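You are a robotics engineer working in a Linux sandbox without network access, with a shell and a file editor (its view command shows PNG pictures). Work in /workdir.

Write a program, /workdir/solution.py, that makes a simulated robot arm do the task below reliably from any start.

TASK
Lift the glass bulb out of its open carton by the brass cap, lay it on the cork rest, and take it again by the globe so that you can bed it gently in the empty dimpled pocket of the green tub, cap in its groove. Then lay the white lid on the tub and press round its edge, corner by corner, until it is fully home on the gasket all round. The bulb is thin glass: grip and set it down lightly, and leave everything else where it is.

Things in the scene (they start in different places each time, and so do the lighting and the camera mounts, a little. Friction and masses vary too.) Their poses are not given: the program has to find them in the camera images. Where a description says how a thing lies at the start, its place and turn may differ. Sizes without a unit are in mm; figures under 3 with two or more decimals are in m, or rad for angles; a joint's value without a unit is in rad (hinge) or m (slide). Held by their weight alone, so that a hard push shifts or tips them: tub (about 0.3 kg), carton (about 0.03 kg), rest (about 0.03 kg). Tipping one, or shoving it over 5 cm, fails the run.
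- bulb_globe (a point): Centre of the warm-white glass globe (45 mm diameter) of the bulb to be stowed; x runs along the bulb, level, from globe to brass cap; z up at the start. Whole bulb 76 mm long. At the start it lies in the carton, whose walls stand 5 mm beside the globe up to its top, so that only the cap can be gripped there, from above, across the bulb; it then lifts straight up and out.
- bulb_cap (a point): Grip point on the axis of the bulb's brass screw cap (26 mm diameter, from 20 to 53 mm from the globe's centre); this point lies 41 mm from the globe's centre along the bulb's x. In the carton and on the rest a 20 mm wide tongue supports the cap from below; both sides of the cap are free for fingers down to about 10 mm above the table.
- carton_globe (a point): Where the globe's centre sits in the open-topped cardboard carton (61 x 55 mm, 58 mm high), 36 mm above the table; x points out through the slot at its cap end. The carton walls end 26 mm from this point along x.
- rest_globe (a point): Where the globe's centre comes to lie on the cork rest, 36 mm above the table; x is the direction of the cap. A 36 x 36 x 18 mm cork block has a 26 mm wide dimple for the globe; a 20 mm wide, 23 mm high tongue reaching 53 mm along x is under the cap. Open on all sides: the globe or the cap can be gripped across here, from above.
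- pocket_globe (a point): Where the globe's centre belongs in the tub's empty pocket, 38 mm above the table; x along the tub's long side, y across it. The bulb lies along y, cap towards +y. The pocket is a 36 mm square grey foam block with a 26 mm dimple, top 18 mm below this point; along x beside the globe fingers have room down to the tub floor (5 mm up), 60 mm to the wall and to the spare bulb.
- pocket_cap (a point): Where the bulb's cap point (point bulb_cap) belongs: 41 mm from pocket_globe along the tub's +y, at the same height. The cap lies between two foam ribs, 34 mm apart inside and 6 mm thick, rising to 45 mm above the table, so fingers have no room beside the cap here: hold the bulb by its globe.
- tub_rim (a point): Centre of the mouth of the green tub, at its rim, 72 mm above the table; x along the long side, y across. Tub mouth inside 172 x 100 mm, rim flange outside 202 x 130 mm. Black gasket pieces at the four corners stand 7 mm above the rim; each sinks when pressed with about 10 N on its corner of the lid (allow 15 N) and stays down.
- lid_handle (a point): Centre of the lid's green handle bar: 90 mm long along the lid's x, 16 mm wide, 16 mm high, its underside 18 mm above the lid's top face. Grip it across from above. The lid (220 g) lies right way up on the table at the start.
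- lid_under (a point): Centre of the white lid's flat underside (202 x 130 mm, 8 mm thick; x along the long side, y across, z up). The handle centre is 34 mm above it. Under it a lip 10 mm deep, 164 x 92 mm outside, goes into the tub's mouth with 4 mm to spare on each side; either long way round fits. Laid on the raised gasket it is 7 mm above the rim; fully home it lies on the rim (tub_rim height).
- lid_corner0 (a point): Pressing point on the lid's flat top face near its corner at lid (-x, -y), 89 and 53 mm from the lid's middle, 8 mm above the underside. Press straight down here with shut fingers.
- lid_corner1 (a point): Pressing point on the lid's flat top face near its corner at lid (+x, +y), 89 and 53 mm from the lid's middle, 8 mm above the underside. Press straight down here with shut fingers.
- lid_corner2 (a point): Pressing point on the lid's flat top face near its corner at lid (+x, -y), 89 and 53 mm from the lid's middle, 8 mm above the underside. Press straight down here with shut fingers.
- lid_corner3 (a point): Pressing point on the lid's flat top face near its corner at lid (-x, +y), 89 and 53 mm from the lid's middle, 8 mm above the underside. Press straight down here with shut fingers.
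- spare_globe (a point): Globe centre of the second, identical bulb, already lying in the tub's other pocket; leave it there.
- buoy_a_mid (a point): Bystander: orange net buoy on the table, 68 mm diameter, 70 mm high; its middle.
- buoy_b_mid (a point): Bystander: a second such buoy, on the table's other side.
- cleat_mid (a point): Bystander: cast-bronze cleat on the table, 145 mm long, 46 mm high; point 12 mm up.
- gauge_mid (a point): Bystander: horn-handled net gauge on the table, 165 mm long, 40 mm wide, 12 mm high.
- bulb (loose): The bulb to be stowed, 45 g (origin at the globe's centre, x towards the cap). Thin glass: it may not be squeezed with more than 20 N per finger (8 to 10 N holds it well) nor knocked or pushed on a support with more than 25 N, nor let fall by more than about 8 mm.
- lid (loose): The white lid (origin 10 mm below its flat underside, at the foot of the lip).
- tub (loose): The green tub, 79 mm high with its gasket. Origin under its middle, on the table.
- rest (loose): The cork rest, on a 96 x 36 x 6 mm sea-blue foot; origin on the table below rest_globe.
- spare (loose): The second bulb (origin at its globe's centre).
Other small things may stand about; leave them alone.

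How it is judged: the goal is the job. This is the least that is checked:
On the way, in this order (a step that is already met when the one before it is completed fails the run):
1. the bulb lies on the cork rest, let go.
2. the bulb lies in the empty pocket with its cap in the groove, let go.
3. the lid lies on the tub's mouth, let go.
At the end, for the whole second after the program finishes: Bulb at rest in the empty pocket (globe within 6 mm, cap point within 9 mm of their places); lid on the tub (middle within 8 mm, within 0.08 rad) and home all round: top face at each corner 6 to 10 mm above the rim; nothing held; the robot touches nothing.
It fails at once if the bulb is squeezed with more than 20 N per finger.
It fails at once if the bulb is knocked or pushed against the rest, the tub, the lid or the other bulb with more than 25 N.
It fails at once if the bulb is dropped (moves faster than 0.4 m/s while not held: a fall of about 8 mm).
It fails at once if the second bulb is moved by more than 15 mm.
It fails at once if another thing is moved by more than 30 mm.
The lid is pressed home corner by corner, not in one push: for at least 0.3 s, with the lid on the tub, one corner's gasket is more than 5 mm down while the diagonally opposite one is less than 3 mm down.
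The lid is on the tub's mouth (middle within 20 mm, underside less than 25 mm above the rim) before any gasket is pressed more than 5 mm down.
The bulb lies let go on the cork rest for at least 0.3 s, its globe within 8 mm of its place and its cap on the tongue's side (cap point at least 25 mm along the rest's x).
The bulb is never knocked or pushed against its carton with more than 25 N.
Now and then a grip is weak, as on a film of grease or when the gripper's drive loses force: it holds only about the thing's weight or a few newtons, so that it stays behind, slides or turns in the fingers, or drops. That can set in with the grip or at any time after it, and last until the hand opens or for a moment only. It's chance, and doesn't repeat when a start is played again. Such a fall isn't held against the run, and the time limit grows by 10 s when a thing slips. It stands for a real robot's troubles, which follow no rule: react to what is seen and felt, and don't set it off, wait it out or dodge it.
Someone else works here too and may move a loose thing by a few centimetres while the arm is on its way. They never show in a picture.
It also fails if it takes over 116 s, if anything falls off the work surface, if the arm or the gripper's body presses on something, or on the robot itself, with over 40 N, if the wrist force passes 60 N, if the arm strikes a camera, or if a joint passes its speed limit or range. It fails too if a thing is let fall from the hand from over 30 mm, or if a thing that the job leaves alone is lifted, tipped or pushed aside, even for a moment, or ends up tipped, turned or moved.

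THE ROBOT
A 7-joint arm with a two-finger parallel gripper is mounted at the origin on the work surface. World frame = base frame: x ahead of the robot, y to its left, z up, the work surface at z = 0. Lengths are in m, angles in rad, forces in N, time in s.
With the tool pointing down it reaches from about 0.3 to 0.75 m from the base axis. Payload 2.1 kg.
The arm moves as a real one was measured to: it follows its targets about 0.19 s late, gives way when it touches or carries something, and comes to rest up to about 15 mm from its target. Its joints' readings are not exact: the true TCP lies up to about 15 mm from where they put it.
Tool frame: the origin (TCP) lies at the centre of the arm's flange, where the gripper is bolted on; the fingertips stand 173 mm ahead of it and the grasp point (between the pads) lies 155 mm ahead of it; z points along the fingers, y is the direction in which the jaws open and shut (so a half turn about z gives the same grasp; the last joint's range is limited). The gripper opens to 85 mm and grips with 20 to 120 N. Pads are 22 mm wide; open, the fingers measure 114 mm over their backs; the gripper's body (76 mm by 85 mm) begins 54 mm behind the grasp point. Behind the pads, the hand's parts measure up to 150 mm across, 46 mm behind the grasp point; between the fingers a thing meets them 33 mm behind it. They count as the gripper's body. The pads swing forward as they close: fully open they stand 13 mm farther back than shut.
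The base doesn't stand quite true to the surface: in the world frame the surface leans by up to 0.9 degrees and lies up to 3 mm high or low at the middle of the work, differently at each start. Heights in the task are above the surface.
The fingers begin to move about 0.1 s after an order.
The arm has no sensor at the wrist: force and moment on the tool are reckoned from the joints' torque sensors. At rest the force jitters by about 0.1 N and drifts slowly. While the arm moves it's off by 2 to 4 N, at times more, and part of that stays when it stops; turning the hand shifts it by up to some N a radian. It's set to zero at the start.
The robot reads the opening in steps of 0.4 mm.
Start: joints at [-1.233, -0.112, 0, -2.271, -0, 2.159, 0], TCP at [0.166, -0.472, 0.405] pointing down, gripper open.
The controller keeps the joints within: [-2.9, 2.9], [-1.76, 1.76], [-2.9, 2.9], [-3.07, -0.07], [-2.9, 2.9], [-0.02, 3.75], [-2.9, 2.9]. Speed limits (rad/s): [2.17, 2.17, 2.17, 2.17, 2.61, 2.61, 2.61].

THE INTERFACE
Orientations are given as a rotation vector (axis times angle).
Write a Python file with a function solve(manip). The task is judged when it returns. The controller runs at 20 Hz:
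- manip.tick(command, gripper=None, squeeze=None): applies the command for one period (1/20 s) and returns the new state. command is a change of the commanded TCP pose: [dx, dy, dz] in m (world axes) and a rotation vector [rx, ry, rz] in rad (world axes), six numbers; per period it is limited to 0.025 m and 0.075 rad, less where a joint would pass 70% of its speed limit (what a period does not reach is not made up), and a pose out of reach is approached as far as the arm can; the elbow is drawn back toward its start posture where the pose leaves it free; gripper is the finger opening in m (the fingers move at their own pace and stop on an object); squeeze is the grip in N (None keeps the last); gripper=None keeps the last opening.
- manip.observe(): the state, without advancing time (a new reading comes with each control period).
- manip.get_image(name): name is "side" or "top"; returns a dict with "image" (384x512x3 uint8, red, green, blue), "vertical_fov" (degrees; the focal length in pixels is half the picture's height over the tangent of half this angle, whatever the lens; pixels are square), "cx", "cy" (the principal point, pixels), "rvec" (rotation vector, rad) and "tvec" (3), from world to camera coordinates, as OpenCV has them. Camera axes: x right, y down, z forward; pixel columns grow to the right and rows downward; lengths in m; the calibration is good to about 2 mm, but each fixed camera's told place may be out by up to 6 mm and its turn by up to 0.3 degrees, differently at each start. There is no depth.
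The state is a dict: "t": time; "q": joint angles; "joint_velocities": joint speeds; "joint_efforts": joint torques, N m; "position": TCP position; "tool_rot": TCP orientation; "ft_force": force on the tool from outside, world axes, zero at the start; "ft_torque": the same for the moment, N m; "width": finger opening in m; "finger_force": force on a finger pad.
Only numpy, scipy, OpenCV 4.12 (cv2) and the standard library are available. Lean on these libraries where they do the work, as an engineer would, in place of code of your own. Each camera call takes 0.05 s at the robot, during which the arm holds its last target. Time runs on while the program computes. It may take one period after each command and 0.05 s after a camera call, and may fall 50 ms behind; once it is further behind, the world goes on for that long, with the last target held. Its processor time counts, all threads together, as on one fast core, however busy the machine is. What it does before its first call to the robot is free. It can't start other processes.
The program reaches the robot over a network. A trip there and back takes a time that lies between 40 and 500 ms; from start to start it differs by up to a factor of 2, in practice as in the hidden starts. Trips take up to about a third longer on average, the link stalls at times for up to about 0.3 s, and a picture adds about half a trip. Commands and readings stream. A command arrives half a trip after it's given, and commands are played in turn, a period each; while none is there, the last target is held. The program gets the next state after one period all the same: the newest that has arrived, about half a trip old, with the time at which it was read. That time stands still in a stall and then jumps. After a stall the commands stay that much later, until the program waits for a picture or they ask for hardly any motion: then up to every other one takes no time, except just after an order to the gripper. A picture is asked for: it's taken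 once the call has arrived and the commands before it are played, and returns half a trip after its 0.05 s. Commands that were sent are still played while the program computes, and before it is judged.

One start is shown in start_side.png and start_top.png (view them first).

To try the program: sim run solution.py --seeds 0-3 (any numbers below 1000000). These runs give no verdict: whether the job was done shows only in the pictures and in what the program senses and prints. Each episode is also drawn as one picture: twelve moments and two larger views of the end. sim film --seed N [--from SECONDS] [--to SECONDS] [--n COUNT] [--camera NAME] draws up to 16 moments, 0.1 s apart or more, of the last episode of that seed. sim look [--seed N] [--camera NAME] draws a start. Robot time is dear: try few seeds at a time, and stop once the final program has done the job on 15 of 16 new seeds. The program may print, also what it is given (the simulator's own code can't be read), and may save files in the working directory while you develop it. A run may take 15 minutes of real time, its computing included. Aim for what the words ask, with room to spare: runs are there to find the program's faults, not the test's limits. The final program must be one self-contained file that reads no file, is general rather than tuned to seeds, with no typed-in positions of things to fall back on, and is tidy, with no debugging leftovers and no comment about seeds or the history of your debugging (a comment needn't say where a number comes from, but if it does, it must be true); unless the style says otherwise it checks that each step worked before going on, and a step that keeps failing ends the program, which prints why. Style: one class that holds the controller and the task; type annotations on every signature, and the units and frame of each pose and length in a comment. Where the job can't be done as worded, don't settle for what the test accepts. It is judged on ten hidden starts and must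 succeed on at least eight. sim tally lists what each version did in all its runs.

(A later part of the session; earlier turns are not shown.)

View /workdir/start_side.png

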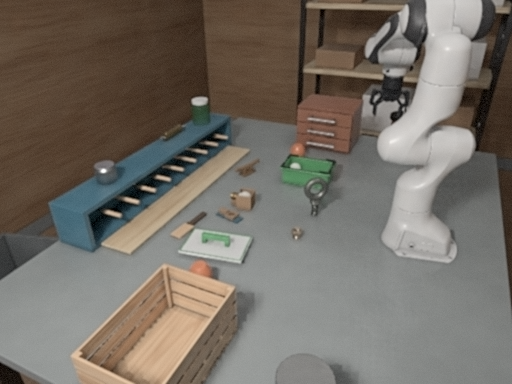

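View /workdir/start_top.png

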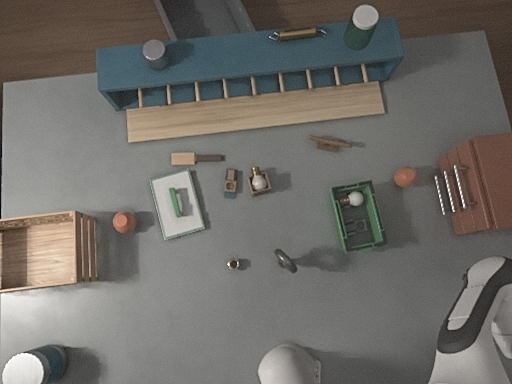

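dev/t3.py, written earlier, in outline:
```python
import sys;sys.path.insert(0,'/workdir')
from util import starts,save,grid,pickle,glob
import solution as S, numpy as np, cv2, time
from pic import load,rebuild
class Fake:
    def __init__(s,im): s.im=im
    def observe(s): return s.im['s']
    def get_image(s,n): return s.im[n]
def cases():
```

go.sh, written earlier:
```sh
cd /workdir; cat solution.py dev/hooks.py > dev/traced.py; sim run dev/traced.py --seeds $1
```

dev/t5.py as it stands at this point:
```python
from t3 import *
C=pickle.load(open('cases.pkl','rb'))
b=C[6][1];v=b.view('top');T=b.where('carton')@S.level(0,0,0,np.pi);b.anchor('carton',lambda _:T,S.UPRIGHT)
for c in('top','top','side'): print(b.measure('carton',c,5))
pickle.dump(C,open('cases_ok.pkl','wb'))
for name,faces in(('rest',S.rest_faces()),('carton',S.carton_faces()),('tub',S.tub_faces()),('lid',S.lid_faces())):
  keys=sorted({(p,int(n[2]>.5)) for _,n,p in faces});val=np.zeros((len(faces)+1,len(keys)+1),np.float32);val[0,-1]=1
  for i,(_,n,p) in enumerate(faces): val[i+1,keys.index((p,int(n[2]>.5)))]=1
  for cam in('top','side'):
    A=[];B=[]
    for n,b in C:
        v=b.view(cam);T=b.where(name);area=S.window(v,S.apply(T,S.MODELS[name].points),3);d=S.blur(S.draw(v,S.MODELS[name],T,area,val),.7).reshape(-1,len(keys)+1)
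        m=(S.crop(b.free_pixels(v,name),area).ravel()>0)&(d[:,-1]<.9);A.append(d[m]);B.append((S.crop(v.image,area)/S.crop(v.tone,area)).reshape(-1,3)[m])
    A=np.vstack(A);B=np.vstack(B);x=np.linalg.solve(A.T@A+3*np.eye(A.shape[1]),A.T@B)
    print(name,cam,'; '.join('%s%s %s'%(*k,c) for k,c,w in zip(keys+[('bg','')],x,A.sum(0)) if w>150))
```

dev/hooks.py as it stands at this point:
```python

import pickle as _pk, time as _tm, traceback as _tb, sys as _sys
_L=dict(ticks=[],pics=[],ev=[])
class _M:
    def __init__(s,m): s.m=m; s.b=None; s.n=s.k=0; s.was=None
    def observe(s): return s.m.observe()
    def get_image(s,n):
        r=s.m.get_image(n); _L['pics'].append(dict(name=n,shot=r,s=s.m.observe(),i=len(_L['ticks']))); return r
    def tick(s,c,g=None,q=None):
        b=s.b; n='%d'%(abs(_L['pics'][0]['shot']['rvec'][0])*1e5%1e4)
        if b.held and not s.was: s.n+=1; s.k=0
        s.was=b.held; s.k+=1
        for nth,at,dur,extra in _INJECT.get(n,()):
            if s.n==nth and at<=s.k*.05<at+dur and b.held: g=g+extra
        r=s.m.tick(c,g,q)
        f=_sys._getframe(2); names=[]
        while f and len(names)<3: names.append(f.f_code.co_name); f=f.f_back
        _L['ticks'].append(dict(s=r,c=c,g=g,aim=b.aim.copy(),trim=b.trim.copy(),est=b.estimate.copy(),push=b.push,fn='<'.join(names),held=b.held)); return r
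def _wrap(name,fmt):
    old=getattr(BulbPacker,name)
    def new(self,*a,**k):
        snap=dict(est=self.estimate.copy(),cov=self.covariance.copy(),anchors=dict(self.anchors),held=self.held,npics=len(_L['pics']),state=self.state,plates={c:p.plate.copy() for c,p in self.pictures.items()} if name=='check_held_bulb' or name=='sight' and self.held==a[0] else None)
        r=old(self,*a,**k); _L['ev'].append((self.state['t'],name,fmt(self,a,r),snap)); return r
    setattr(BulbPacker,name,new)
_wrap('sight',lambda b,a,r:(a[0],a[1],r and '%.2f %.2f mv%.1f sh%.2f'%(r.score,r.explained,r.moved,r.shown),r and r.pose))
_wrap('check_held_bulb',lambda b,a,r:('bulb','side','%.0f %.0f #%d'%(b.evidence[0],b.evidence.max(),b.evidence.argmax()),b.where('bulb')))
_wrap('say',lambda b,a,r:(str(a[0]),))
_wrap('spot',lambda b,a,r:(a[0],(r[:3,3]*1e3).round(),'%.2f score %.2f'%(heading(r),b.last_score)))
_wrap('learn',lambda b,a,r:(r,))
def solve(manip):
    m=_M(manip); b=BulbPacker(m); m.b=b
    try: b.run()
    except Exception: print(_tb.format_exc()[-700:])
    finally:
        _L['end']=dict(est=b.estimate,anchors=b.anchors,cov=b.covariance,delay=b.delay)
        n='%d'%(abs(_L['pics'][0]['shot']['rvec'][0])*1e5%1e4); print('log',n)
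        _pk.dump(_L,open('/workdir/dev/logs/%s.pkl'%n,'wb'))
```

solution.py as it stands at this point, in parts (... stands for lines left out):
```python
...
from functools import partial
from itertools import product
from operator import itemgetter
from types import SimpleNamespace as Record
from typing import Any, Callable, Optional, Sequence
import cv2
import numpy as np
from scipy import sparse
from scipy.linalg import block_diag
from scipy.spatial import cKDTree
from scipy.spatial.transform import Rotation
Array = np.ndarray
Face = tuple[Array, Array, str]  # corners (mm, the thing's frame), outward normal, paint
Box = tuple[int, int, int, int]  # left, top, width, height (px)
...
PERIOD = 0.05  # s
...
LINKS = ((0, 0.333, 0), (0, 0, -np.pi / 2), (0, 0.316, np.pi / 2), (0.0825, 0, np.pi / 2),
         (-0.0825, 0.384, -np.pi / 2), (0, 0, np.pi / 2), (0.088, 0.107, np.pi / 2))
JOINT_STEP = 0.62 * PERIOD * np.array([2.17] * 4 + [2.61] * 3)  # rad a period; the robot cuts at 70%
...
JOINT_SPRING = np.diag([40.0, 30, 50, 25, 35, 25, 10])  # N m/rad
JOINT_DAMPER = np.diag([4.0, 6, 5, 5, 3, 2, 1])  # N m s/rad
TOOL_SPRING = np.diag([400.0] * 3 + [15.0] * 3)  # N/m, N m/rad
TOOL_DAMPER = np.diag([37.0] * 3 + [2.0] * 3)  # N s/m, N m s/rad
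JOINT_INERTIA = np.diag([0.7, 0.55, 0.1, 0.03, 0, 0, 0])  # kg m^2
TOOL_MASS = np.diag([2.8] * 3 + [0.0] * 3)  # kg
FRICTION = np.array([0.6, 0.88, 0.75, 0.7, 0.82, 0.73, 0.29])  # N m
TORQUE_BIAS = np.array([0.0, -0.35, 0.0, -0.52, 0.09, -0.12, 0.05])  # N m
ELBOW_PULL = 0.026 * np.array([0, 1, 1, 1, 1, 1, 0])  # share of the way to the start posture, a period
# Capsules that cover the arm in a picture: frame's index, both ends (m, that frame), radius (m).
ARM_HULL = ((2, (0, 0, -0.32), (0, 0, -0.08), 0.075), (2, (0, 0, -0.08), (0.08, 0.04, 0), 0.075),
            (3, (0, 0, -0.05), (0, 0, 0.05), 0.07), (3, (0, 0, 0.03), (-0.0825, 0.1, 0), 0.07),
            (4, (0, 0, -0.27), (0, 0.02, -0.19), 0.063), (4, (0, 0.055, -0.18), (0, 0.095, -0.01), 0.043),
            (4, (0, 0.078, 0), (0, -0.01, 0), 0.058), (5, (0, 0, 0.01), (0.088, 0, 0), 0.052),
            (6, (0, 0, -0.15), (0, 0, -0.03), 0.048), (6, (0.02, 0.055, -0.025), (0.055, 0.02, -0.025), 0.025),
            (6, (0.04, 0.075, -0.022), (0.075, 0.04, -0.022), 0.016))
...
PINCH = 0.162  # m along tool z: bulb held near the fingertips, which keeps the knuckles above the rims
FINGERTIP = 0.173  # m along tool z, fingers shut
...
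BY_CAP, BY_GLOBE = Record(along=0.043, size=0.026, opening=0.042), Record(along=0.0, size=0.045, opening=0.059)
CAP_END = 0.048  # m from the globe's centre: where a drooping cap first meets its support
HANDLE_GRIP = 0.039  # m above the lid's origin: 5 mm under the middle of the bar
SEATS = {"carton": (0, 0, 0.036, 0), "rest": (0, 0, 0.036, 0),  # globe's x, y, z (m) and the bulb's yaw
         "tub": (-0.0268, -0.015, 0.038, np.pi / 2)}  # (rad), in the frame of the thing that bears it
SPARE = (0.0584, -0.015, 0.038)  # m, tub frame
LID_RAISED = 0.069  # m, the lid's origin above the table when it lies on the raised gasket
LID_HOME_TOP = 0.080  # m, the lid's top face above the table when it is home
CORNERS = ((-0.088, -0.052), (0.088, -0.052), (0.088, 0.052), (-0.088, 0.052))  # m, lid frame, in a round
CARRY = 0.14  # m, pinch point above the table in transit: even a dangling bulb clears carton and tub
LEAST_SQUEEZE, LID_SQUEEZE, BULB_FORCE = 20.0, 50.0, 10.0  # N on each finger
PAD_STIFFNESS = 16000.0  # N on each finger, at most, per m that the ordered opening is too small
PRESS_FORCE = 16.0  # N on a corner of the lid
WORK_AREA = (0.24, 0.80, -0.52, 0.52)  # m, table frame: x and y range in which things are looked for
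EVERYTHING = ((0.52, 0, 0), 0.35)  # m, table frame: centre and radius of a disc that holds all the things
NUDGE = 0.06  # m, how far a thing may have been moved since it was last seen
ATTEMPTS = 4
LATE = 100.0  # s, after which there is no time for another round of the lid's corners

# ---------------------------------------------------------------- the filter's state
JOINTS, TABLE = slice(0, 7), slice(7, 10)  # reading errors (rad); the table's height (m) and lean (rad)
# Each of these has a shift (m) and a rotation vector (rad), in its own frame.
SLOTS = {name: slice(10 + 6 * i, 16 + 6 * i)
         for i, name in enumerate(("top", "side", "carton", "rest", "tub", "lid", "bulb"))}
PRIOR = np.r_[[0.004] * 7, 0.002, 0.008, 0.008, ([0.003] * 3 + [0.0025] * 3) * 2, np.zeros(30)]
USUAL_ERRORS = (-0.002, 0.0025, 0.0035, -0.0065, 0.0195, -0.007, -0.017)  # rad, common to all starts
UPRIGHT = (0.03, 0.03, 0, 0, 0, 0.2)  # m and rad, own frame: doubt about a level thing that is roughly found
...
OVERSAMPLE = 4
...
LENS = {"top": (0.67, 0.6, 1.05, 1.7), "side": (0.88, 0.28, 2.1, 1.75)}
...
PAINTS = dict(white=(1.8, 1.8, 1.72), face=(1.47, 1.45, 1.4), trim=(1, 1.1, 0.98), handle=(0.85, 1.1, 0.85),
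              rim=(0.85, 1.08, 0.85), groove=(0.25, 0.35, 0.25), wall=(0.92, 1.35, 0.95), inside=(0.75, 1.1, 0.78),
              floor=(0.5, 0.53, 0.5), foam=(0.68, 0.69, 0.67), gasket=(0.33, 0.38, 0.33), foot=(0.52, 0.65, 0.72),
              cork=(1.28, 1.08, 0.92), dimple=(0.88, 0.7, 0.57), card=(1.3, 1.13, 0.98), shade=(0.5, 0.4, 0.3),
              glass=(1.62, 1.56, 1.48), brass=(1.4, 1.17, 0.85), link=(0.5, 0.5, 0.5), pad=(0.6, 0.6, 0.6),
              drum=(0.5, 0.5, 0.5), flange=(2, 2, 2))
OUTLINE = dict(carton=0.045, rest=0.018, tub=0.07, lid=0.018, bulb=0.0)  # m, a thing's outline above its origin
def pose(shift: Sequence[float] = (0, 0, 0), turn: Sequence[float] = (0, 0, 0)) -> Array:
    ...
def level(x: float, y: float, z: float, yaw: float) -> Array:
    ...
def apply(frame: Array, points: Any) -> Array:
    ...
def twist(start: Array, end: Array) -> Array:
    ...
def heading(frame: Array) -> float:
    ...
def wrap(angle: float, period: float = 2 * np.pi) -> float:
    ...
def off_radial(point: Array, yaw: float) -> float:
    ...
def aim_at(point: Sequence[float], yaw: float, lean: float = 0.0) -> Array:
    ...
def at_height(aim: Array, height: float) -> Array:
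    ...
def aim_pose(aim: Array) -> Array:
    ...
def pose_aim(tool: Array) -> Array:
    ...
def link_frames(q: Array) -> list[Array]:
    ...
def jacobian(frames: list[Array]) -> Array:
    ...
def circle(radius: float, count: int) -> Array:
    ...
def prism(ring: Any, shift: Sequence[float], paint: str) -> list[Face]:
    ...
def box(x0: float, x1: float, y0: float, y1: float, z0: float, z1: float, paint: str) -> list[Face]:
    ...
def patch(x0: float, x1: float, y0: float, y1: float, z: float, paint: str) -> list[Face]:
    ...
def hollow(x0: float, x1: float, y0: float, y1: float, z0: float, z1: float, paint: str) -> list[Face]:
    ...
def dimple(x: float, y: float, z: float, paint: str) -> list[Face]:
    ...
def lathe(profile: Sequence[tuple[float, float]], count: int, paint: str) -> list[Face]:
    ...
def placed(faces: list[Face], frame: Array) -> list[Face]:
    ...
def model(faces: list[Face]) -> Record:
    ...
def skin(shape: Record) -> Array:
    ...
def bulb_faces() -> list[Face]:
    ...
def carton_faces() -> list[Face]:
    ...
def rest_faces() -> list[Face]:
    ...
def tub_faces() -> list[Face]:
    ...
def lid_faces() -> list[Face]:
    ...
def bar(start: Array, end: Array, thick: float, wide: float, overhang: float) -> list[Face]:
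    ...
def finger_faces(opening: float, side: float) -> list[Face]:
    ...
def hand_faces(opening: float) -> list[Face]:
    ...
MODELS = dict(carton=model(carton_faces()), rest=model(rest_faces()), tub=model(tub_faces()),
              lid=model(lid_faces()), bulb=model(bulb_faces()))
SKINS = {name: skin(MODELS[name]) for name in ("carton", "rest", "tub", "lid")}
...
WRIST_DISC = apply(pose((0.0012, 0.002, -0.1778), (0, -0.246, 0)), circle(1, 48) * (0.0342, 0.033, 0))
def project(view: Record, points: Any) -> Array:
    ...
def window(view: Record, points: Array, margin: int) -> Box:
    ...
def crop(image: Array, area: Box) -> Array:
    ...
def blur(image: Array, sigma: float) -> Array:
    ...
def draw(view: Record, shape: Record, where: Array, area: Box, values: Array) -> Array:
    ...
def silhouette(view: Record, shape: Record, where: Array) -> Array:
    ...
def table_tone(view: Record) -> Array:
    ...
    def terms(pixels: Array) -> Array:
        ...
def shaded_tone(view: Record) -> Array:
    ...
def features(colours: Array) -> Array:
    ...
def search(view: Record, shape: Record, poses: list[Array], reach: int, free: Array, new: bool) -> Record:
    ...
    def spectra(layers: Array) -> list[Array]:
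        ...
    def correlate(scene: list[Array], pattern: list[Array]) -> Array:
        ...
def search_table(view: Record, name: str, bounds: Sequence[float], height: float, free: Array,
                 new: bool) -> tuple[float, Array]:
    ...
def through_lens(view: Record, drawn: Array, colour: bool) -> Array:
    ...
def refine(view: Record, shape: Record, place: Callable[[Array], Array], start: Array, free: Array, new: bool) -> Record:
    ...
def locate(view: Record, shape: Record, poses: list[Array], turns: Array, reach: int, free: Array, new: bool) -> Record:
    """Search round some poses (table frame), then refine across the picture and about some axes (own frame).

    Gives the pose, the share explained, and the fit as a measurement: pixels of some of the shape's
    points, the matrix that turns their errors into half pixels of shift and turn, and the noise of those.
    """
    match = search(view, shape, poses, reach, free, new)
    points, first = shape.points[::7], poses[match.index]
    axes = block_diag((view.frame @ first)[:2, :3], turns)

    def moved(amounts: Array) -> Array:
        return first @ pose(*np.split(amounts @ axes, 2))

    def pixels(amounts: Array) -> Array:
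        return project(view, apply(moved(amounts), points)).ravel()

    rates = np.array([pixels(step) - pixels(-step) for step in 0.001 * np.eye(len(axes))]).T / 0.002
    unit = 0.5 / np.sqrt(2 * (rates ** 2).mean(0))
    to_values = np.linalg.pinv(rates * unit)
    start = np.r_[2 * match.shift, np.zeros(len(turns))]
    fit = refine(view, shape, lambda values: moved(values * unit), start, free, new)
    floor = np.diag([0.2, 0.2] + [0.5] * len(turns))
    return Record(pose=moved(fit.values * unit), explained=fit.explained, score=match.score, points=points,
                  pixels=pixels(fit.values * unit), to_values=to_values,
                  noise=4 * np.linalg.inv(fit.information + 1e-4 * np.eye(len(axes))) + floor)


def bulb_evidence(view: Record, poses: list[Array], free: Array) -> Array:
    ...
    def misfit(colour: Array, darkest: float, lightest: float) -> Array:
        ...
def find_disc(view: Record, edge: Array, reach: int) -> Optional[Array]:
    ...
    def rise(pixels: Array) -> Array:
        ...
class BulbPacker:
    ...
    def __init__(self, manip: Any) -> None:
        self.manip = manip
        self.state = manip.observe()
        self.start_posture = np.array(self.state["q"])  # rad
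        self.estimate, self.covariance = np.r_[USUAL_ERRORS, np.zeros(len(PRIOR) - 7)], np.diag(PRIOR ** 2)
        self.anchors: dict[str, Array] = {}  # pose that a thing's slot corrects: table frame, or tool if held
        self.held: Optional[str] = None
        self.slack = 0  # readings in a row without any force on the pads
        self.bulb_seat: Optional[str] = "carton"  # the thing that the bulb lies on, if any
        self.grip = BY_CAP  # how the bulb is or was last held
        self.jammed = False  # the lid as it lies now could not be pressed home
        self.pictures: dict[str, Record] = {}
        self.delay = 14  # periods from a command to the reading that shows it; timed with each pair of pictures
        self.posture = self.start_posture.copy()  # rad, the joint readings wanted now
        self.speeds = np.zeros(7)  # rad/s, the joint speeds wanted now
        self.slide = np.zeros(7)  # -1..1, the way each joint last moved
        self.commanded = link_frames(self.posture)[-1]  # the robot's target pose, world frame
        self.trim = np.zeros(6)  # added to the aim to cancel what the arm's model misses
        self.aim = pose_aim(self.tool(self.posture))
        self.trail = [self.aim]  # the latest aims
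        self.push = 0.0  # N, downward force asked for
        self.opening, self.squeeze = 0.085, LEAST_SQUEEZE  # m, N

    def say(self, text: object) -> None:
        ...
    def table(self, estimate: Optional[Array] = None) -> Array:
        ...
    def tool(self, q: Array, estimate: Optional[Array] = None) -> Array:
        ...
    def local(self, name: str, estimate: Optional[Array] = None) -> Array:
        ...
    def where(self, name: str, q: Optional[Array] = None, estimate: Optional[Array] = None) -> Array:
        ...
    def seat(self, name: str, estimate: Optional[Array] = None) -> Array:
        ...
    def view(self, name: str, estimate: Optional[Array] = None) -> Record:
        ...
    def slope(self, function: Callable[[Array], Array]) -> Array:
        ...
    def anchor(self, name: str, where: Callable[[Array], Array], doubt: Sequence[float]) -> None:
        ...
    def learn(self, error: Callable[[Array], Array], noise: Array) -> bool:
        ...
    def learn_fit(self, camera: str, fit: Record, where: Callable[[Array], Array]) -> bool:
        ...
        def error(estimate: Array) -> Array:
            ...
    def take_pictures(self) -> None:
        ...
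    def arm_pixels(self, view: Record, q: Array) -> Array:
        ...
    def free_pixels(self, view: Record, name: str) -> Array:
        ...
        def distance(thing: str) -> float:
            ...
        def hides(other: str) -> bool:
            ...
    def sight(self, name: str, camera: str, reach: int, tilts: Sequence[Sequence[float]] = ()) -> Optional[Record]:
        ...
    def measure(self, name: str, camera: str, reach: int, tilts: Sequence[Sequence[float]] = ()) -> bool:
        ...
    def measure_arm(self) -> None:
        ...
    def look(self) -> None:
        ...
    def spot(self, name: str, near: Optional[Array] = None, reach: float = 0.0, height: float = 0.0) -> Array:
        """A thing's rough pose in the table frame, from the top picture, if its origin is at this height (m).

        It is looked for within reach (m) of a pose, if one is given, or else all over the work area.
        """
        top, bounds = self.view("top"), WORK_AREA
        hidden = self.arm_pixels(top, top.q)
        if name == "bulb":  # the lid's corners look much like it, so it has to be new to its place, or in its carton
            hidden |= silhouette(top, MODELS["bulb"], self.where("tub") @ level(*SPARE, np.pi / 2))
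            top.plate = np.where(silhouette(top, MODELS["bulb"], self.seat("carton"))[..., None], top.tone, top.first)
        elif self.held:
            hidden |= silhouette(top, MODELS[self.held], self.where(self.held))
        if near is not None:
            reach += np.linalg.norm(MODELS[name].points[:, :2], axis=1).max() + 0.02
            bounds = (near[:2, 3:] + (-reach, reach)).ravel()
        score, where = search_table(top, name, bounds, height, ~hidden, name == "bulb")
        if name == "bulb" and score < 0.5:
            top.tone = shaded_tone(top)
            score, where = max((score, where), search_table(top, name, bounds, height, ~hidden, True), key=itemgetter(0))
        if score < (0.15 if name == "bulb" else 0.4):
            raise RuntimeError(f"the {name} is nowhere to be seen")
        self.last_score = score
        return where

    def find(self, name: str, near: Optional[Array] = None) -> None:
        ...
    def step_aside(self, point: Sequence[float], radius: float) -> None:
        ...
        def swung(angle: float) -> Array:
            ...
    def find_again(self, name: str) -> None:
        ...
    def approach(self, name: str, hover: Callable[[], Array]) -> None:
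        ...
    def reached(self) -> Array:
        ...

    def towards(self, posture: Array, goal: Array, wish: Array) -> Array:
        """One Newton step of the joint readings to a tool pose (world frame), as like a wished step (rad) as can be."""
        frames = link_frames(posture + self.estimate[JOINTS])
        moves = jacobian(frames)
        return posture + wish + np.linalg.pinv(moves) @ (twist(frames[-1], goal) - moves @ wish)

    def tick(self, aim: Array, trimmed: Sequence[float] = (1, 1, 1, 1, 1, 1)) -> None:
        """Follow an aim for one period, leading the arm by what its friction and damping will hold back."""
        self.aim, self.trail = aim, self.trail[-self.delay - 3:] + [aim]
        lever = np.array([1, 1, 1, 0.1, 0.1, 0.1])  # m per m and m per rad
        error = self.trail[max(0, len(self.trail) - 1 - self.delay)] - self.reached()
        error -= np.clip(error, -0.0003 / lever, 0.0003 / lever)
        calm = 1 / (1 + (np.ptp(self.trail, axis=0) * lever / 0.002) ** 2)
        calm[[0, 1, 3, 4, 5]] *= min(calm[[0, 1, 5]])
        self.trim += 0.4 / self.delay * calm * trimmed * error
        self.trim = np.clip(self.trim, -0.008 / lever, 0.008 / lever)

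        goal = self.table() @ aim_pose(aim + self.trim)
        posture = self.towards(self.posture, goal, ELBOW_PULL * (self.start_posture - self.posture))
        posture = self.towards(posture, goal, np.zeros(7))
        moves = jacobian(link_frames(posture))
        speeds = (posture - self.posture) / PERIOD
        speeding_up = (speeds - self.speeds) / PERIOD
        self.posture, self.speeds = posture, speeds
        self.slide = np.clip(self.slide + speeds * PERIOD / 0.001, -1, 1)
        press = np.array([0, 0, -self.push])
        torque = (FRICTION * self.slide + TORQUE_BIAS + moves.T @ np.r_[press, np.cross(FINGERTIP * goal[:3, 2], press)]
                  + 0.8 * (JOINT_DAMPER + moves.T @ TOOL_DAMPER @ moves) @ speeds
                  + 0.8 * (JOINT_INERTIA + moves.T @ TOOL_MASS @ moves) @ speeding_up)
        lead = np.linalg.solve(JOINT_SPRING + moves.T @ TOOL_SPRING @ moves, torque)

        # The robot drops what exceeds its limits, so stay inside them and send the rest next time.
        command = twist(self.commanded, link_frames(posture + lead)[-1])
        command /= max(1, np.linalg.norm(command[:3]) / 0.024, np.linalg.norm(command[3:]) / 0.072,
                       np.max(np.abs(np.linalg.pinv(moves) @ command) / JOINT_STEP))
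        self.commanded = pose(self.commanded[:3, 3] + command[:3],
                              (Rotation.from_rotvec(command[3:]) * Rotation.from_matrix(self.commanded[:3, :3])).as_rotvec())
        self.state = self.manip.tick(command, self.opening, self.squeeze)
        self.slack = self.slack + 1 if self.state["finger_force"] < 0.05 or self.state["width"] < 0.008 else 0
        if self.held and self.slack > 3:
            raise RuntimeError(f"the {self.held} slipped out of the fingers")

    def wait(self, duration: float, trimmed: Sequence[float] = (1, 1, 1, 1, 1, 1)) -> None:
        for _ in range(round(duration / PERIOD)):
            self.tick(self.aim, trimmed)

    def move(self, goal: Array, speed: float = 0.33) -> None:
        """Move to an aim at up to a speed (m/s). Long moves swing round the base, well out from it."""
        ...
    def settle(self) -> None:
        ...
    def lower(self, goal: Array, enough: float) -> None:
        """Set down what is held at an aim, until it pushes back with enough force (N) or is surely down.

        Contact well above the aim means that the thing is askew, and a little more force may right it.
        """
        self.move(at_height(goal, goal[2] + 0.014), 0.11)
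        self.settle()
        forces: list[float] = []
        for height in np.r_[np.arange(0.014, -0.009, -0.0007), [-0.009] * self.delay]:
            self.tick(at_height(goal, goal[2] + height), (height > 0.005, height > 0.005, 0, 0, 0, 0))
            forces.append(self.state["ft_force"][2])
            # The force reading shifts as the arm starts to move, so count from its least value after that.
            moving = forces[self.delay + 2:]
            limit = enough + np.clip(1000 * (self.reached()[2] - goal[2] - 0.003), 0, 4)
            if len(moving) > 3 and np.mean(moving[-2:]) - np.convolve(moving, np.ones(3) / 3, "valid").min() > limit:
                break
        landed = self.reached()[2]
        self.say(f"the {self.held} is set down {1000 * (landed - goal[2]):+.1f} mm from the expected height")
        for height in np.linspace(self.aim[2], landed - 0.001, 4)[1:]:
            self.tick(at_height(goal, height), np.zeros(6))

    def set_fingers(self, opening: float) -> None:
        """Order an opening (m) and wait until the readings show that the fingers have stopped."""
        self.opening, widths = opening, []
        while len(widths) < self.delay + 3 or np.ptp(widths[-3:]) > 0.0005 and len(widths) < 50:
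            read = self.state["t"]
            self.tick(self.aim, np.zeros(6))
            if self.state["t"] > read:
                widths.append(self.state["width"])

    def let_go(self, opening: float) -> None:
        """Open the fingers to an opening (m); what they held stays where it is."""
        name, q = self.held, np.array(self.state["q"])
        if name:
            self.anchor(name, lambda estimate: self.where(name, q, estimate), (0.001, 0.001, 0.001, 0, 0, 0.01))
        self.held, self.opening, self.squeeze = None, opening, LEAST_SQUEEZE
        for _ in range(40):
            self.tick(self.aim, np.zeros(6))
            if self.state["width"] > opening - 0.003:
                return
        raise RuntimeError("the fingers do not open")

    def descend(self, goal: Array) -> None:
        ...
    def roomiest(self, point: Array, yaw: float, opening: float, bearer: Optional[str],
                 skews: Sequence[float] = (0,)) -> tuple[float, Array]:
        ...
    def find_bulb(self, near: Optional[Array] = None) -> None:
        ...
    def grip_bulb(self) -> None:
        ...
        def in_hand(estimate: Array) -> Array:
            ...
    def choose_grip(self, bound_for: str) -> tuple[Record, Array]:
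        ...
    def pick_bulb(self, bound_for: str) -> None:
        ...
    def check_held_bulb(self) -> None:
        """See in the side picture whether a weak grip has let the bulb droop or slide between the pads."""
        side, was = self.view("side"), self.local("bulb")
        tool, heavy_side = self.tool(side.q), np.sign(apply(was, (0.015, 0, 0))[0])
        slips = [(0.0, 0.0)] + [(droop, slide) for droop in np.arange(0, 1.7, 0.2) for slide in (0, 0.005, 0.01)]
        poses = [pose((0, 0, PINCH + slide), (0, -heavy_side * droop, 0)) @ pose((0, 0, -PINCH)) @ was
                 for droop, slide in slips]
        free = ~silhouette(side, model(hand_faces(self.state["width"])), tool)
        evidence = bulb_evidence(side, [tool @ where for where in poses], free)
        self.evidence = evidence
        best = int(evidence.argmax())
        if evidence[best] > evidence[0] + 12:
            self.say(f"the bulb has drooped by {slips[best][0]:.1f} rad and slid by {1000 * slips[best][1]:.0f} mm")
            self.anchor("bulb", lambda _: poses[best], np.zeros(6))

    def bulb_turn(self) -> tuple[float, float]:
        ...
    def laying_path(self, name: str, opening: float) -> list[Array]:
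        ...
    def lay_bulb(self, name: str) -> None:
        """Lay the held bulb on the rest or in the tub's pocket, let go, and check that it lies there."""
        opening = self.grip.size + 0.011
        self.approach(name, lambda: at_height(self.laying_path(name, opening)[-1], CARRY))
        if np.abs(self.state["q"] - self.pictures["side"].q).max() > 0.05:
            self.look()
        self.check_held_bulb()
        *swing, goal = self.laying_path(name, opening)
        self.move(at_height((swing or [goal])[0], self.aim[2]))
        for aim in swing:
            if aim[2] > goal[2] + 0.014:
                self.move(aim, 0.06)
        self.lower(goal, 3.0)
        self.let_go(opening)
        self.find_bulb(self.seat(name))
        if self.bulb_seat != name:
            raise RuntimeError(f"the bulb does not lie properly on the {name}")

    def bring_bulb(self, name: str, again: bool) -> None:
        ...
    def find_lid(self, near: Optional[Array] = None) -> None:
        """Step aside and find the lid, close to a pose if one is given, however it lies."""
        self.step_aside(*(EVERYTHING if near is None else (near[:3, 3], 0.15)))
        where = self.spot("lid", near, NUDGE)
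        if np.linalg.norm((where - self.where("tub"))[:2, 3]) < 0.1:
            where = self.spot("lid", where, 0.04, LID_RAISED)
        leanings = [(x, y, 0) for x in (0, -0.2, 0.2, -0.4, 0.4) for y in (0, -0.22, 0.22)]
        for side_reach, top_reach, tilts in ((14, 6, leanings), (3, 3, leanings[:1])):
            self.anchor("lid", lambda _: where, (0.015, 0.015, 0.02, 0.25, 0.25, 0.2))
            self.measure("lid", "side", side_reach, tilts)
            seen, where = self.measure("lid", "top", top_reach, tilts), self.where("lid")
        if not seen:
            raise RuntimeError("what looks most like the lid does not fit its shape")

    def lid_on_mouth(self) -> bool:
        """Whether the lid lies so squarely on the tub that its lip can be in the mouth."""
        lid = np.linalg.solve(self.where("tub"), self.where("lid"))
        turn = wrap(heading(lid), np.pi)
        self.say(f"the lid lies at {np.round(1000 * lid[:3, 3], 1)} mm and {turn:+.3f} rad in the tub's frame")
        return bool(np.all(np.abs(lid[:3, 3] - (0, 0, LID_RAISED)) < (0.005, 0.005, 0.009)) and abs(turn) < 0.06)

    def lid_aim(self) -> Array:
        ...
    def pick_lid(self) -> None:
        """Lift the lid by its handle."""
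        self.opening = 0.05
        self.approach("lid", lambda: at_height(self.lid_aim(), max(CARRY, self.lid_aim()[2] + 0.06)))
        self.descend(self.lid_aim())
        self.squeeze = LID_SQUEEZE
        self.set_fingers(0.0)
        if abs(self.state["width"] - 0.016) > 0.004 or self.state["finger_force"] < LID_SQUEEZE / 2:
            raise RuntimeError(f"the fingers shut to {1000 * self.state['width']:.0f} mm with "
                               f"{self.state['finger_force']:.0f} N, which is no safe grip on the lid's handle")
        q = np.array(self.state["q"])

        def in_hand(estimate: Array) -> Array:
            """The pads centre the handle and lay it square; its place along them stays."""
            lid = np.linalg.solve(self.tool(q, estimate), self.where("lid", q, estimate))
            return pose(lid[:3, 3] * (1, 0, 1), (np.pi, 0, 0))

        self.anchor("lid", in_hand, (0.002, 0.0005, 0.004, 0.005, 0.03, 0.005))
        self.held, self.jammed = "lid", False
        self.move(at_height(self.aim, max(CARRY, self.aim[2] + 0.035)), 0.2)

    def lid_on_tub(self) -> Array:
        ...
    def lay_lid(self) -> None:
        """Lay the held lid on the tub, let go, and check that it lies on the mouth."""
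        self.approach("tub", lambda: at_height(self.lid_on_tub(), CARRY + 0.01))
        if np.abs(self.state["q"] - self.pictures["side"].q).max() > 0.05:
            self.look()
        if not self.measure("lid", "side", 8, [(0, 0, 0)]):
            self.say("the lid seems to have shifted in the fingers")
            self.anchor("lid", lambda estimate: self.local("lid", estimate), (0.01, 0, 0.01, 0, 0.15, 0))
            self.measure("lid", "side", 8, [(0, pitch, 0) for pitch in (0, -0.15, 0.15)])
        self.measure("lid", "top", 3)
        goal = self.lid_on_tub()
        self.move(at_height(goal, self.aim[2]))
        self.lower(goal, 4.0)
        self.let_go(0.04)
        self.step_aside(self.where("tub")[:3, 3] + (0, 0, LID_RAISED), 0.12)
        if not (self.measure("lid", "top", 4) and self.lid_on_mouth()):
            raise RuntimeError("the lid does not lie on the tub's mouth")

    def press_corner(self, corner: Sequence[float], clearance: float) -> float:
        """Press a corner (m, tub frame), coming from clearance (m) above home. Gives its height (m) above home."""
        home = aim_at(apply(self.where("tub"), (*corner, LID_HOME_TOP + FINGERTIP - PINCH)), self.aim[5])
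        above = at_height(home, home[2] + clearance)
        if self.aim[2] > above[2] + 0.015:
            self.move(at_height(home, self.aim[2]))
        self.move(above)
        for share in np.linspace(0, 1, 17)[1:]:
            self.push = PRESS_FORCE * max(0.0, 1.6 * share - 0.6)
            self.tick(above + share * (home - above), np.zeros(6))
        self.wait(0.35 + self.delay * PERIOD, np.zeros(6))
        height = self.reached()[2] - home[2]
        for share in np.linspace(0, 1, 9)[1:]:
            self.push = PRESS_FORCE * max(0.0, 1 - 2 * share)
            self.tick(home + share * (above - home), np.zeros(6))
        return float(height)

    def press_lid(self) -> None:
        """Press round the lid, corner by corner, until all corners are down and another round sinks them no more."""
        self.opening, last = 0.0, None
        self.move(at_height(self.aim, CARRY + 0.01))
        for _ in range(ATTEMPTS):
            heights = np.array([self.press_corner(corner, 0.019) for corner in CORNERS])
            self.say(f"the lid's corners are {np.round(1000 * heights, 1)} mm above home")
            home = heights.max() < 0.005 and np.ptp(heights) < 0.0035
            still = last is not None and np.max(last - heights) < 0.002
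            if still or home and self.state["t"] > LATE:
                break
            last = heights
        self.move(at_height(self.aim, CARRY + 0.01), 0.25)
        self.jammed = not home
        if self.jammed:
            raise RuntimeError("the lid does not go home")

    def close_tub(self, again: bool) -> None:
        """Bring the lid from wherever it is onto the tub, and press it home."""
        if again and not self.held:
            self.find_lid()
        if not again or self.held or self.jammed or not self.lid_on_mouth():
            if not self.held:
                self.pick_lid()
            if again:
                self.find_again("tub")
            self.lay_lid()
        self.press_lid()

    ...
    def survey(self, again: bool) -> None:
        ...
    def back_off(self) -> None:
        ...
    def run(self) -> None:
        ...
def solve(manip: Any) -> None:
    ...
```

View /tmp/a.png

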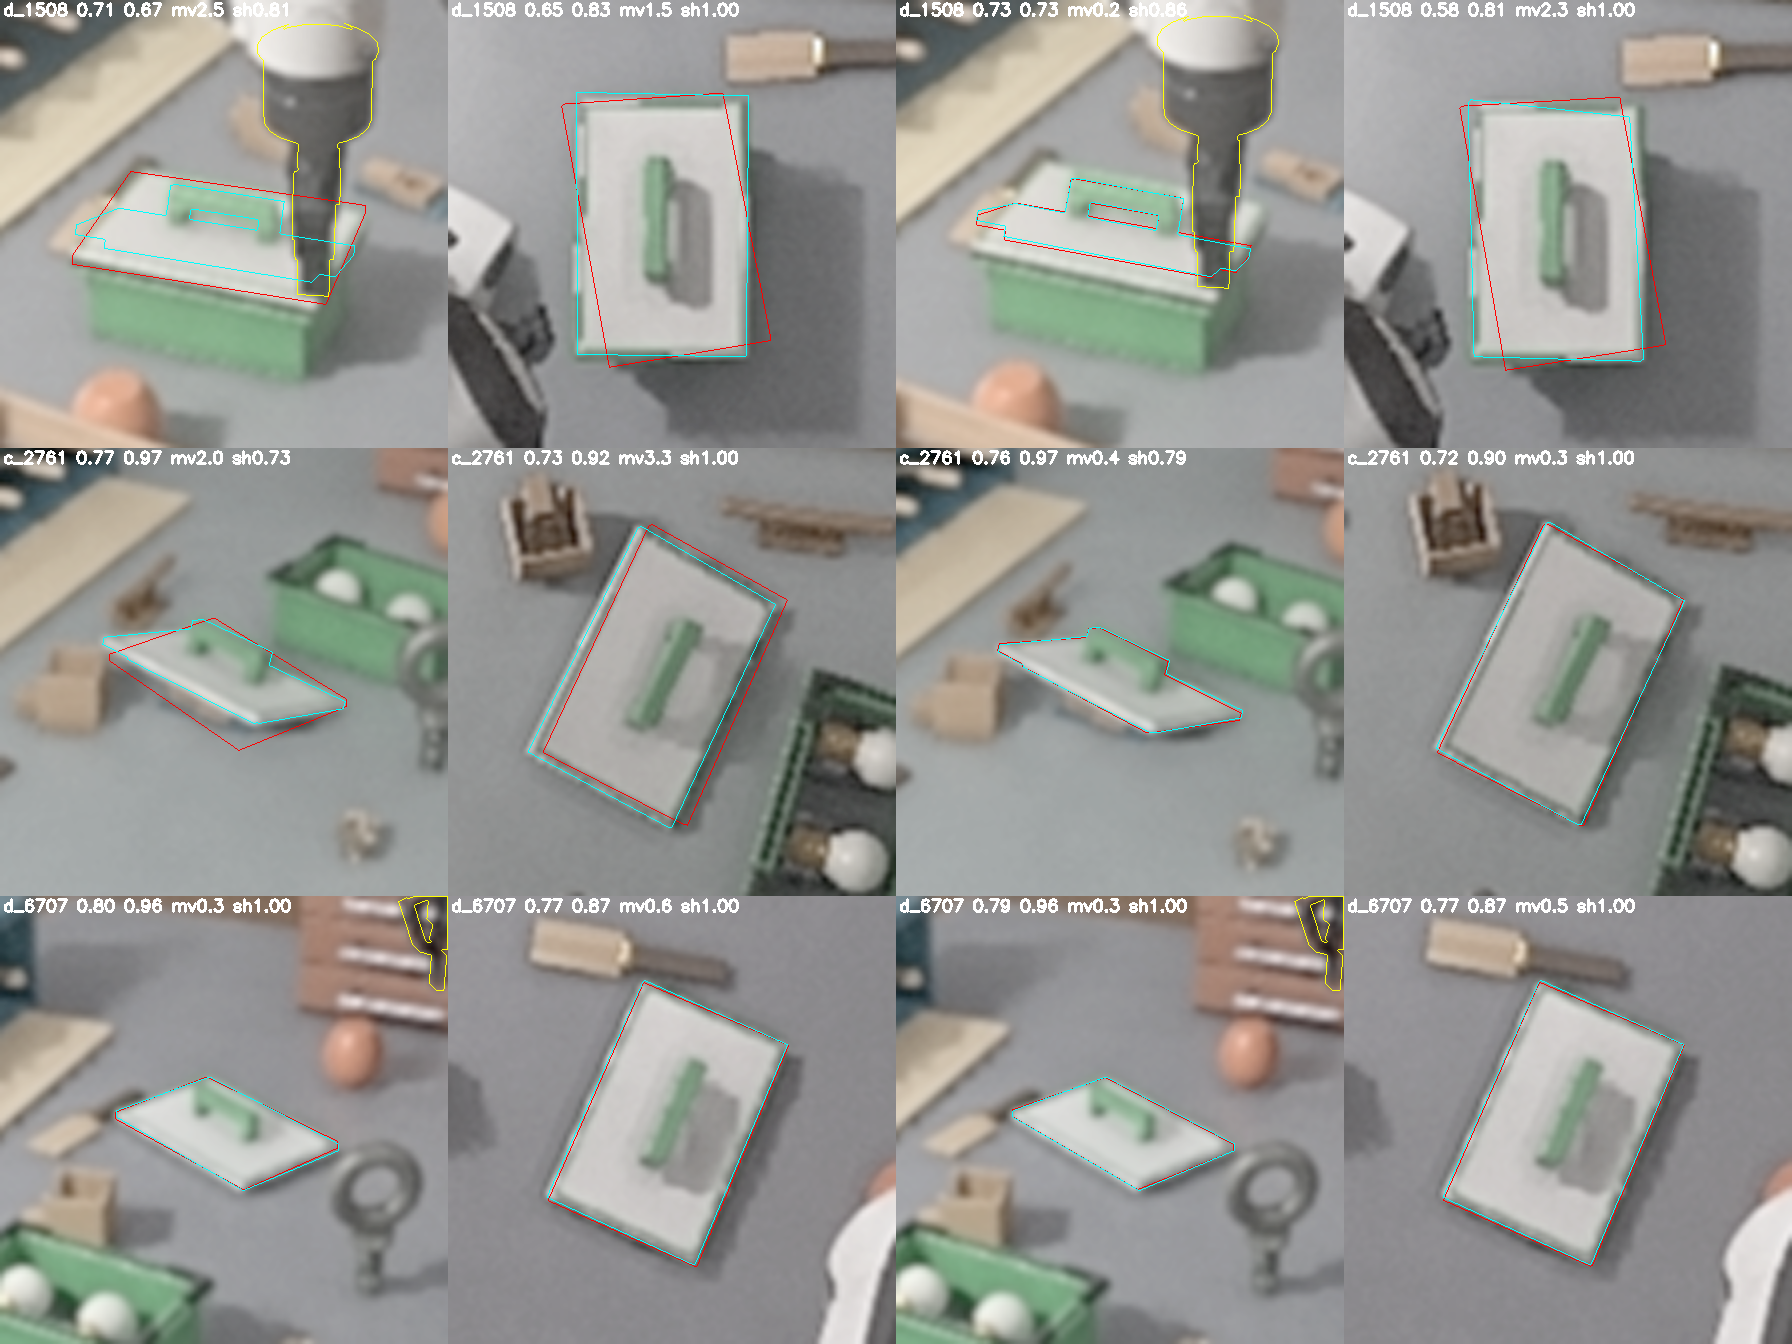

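```bash
cd /workdir && python - <<'EOF'
s=open('solution.py').read()
def rep(a,b,n=1):
    global s
    assert s.count(a)>=1,a
    s=s.replace(a,b,n)
def between(a,b,new):
    global s
    i=s.index(a);j=s.index(b,i) if b else len(s);s=s[:i]+new+s[j:]
between('        leanings = [(x, y, 0)',"    def lid_on_mouth",'''        self.anchor("lid", lambda _: where, UPRIGHT)
        self.measure("lid", "top", 3)
        # Only the side camera shows its height and tilt.
        leanings = [(x, y, 0) for x in (0, -0.2, 0.2, -0.4, 0.4) for y in (0, -0.22, 0.22)]
        fits = [self.sight("lid", "side", 14, tilts) for tilts in (leanings[:1], leanings)]
        fit = max(filter(None, fits), key=lambda fit: fit.explained, default=None)
        if fit and fit.explained > 0.8:
            self.anchor("lid", lambda _: fit.pose, (0.03, 0.03, 0.03, 0.1, 0.1, 0.1))
            self.measure("lid", "side", 1, leanings[:1])
        else:
            self.anchor("lid", lambda estimate: self.local("lid", estimate), (0.002, 0.002, 0.005, 0, 0, 0.02))
        if not self.measure("lid", "top", 12):
            raise RuntimeError("what looks most like the lid does not fit its shape")

''')
rep("CARRY = 0.14  #","CARRY = 0.16  #")
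s=s.replace("CARRY + 0.01","CARRY")
rep("max(CARRY, self.lid_aim()[2] + 0.06)","max(CARRY, self.lid_aim()[2] + 0.05)")
rep('''        for aim in swing:
            if aim[2] > goal[2] + 0.014:
                self.move(aim, 0.06)
''','''        if len(swing) > 1 and self.grip is BY_CAP:
            # With the globe in the dimple, ease the grip: turning the bulb in a firm one would drag the rest along.
            self.move(swing[0], 0.08)
            self.set_fingers(self.opening + max(0.0, self.state["finger_force"] - 2.0) / PAD_STIFFNESS)
        for aim in swing:
            if aim[2] > goal[2] + 0.014:
                self.move(aim, 0.06)
''')
rep("np.arange(0, 1.7, 0.2)","np.arange(0, 1.9, 0.2)")
open('solution.py','w').write(s)
EOF
cd dev; cat > t9.py <<'EOF'
from t3 import *
np.set_printoptions(precision=1)
D=[]
for n in('d_1508','c_2761','d_6707','d_8550','c_7786','c_9268','d_3066'):
    L=load(n);seen=set()
    for t,k,v,snap in L['ev']:
        if k=='say' and 'lid l' in v[0] or k=='say' and 'like the lid' in v[0]: D.append((n+' %.0f '%t+v[0][16:50],rebuild(L,snap),True))
for n,b in pickle.load(open('cases_ok.pkl','rb')): D.append((n,b,False))
for n,b,rel in D:
    b.step_aside=lambda *a:None;ref=b.where('tub' if rel else 'lid');t0=time.process_time()
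    try: b.find_lid()
    except RuntimeError as e: print(n,e);continue
    o=np.linalg.solve(ref,b.where('lid'));print(n,'->',o[:3,3]*1e3,'tilt',o[:2,2]*1e3,'yaw %.0f'%(S.wrap(S.heading(o),np.pi)*1e3),'%.1fs'%(time.process_time()-t0))
EOF
OMP_NUM_THREADS=1 python t9.py
```

```text
d_1508 57 like the lid does not fit its shap -> [-2.3 -2.6 68.5] tilt [ 13.6 -20.6] yaw 8 0.6s
d_1508 60 [ 0.1  4.6 63.4] mm and +0.039 rad -> [-2.3 -2.8 68.5] tilt [ 12.1 -17.8] yaw 10 0.5s
c_2761 63 [ 67.  177.8  11.9] mm and -0.127  -> [ 67.  178.4  12.5] tilt [ -39.7 -284.2] yaw -124 0.6s
c_2761 82 [-0.   0.1 68.9] mm and -0.000 rad -> [-1.7  0.8 70.2] tilt [24.3 -6.4] yaw -6 0.7s
d_6707 70 [  70.4 -400.7    0. ] mm and -0.3 -> [  70.4 -401.4   -0.4] tilt [-5.9 -0.4] yaw -369 0.5s
d_6707 91 [ 1.3 -0.7 67.9] mm and -0.002 rad -> [ 0.4 -1.1 69.6] tilt [ 6.2 -8.7] yaw -2 0.5s
d_8550 57 [ 0.3  0.7 71. ] mm and +0.004 rad -> [-0.2  0.9 71.5] tilt [14.5 -9.7] yaw 7 0.5s
c_7786 75 [ 0.3 -0.6 65.4] mm and +0.004 rad -> [-1.   0.1 69.8] tilt [  0.3 -18.1] yaw 13 0.5s
c_9268 99 [-1.5  0.4 69.1] mm and -0.002 rad -> [-2.8  1.3 70.4] tilt [  9.  -38.3] yaw 5 0.5s
d_3066 93 [ 1.2 -1.2 69.5] mm and -0.002 rad -> [ 1.6 -0.5 68.9] tilt [ -5.7 -25.6] yaw -0 0.6s
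0 -> [0.7 1.2 0.5] tilt [ -6. -10.] yaw -3 0.5s
1 -> [ 0.4 -0.5 -0.5] tilt [-7.8  2. ] yaw 3 0.5s
2 -> [0.2 0.6 0.1] tilt [ -4.2 -14.3] yaw 3 0.4s
3 -> [ 0.3 -0.   0.4] tilt [2.9 1.1] yaw -0 0.5s
4 -> [ 0.1 -0.4  0. ] tilt [-13.8  11.4] yaw -2 0.5s
5 -> [ 0.2 -0.  -0.2] tilt [13.8 10. ] yaw 7 0.4s
6 -> [-0.1  0.6 -0.2] tilt [  6.2 -17.9] yaw -0 0.6s
7 -> [ 0.2  0.2 -0.2] tilt [-7.4 -9.4] yaw 0 0.4s
8 -> [-0.4 -0.4 -0.6] tilt [ 7.  17.8] yaw 5 0.4s
9 -> [-0.5  0.  -0.2] tilt [  9.7 -18.6] yaw -0 0.4s
10 -> [0.4 0.  0.2] tilt [-14.3   5.1] yaw 3 0.6s
11 -> [ 0.2 -0.4 -0.4] tilt [-0.8 18.7] yaw 2 0.4s
12 -> [-0.   0.6  0.7] tilt [ -6.  -20.4] yaw 5 0.5s
13 -> [ 0.9 -0.  -0.1] tilt [-19.7   1.2] yaw 7 0.5s
14 -> [-0.1  0.6  0.6] tilt [ -2.4 -16.2] yaw 5 0.5s
15 -> [ 0.6 -0.4  1.1] tilt [-1.9 16.2] yaw 3 0.7s
```

```bash
cd /workdir && python - <<'EOF'
s=open('solution.py').read()
def rep(a,b,n=1):
    global s
    assert s.count(a)>=1,a
    s=s.replace(a,b,n)
def between(a,b,new):
    global s
    i=s.index(a);j=s.index(b,i) if b else len(s);s=s[:i]+new+s[j:]
rep("        self.evidence = evidence\n","")
rep("        self.last_score = score\n","")
rep(" score=match.score, points=points,"," points=points,")
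between("    def press_corner(","    def close_tub",'''    def press_corner(self, corner: Sequence[float]) -> float:
        """Press a corner (m, tub frame) with the shut fingers. Gives its height (m) above home while pressed."""
        home = aim_at(apply(self.where("tub"), (*corner, LID_HOME_TOP + FINGERTIP - PINCH)), self.aim[5])
        above = at_height(home, home[2] + 0.019)  # clear of a corner that has see-sawed up
        if self.aim[2] > above[2] + 0.01:
            self.move(at_height(home, self.aim[2]))
        self.move(above)
        for share in np.linspace(0, 1, 17)[1:]:
            self.push = PRESS_FORCE * max(0.0, 1.6 * share - 0.6)
            self.tick(above + share * (home - above), UNTRIMMED)
        self.wait(0.35 + self.delay * PERIOD, UNTRIMMED)
        height = self.reached()[2] - home[2]
        for share in np.linspace(0, 1, 9)[1:]:
            self.push = PRESS_FORCE * max(0.0, 1 - 2 * share)
            self.tick(home + share * (above - home), UNTRIMMED)
        return float(height)

    def press_lid(self) -> None:
        """Press round the lid, corner by corner, until another round sinks it no further, and check that it is home."""
        self.opening, heights = 0.0, []
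        for corner in CORNERS * ATTEMPTS:
            heights.append(self.press_corner(corner))
            latest = np.array(heights[-4:])
            home = len(heights) >= 4 and latest.max() < 0.005 and np.ptp(latest) < 0.0045  # a raised gasket adds 7 mm
            still = len(heights) >= 8 and np.max(heights[-8:-4] - latest) < 0.002
            if still or home and self.state["t"] > LATE:
                break
        self.say(f"pressed in turn, the corners were {np.round(1000 * np.array(heights), 1)} mm above home")
        self.move(at_height(self.aim, CARRY), 0.25)
        self.jammed = not home
        if self.jammed:
            raise RuntimeError("the lid does not go home")

''')
rep("LATE = 100.0  # s, after which there is no time for another round of the lid's corners","LATE = 109.0  # s, after which there is no time to press another corner")
s=s.replace("trimmed: Sequence[float] = (1, 1, 1, 1, 1, 1)","trimmed: Sequence[float] = TRIMMED")
for a in ("self.tick(at_height(goal, height), np.zeros(6))","self.tick(self.aim, np.zeros(6))"):
    s=s.replace(a,a.replace("np.zeros(6)","UNTRIMMED"))
rep("# Capsules that cover","TRIMMED, UNTRIMMED = (1,) * 6, (0,) * 6  # which parts of an aim get integral action: none in contact\n# Capsules that cover")
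open('solution.py','w').write(s)
h=open('dev/hooks.py').read()
h=h.replace("'%.2f %.2f mv%.1f sh%.2f'%(r.score,r.explained","'%.2f mv%.1f sh%.2f'%(r.explained")
h=h.replace("b.evidence","_K['bulb_evidence']").replace("b.last_score","_K['search_table'][0]")
h=h.replace("def _wrap(","""_K={}
def _keep(n):
    f=globals()[n]
    def g(*a): _K[n]=f(*a); return _K[n]
    globals()[n]=g
_keep('bulb_evidence');_keep('search_table')
def _wrap(""")
open('dev/hooks.py','w').write(h)
EOF
bash dev/go.sh 3,4,7,8 "'3066':[(1,1.0,.6,.00040)],'7786':[(2,1.0,.5,.00068)]"
```

```text
seed 3: ran (22.95 s, 2.53 s of it while the program computed)
  peaks (forces smoothed over 0.04 s; joint_speed as a share of its limit): {'wrist_N': 4.01, 'joint_speed': 0.5}; upsets: ['rest was moved 25 mm at 3.4 s']
  printed:
     13.8 s: the bulb slipped out of the fingers
     16.5 s: the bulb lies 6 mm and +1.16 rad from its seat on the rest
     16.5 s: what looks most like the bulb does not fit its shape
     18.8 s: the bulb lies 4 mm and +1.39 rad from its seat on the rest
     18.8 s: what looks most like the bulb does not fit its shape
     21.0 s: the bulb lies 4 mm and +1.39 rad from its seat on the rest
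     21.0 s: what looks most like the bulb does not fit its shape
     21.0 s: giving up: laying the bulb on the rest failed 4 times, lastly for the reason above
    log 3066
seed 4: ran (85.36 s, 2.92 s of it while the program computed)
  peaks (forces smoothed over 0.04 s; joint_speed as a share of its limit): {'wrist_N': 22.06, 'joint_speed': 0.58}
  printed:
     18.2 s: the bulb is set down +1.2 mm from the expected height
     21.5 s: the bulb lies 2 mm and -0.14 rad from its seat on the rest
     37.3 s: the bulb is set down +1.8 mm from the expected height
     41.0 s: the bulb lies 2 mm and -0.07 rad from its seat on the tub
     56.3 s: the lid is set down +1.0 mm from the expected height
     59.6 s: the lid lies at [ 0.1  0.7 69.9] mm and +0.003 rad in the tub's frame
     82.4 s: pressed in turn, the corners were [ 1.4 -0.3 -1.  -0.   0.2 -1.3 -1.6 -0. ] mm above home
     83.0 s: done
    log 7786
seed 7: ran (88.59 s, 3.24 s of it while the program computed)
  peaks (forces smoothed over 0.04 s; joint_speed as a share of its limit): {'wrist_N': 23.3, 'joint_speed': 0.62}
  printed:
     20.3 s: the bulb is set down +1.9 mm from the expected height
     24.0 s: the bulb lies 1 mm and +0.02 rad from its seat on the rest
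     40.2 s: the bulb is set down +0.6 mm from the expected height
     43.7 s: the bulb lies 3 mm and -0.07 rad from its seat on the tub
     59.1 s: the lid is set down +0.9 mm from the expected height
     62.3 s: the lid lies at [ 1.6 -0.7 69.5] mm and +0.000 rad in the tub's frame
     85.6 s: pressed in turn, the corners were [-0.8  0.7  1.  -1.  -1.8 -0.4  0.5 -1. ] mm above home
     86.1 s: done
    log 8713
seed 8: ran (94.66 s, 2.12 s of it while the program computed)
  peaks (forces smoothed over 0.04 s; joint_speed as a share of its limit): {'wrist_N': 23.6, 'joint_speed': 0.54}; upsets: ['rest was moved 16 mm at 14.6 s']
  printed:
     18.6 s: on a second look the rest is 16 mm from where it was
     24.9 s: the bulb is set down +0.1 mm from the expected height
     28.7 s: the bulb lies 2 mm and +0.05 rad from its seat on the rest
     46.1 s: the bulb is set down -0.7 mm from the expected height
     49.7 s: the bulb lies 1 mm and -0.05 rad from its seat on the tub
     66.0 s: the lid is set down +0.9 mm from the expected height
     69.3 s: the lid lies at [ 0.8  1.4 69.9] mm and -0.001 rad in the tub's frame
     92.6 s: pressed in turn, the corners were [-0.4 -0.3 -0.9 -1.9 -1.8 -1.4 -1.5 -1.9] mm above home
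     93.1 s: done
    log 202
seed 3 drawn, picture: /workdir/pics/film_47_3.png
seed 4 drawn, picture: /workdir/pics/film_47_4.png
seed 7 drawn, picture: /workdir/pics/film_47_7.png
seed 8 drawn, picture: /workdir/pics/film_47_8.png
4 run
```

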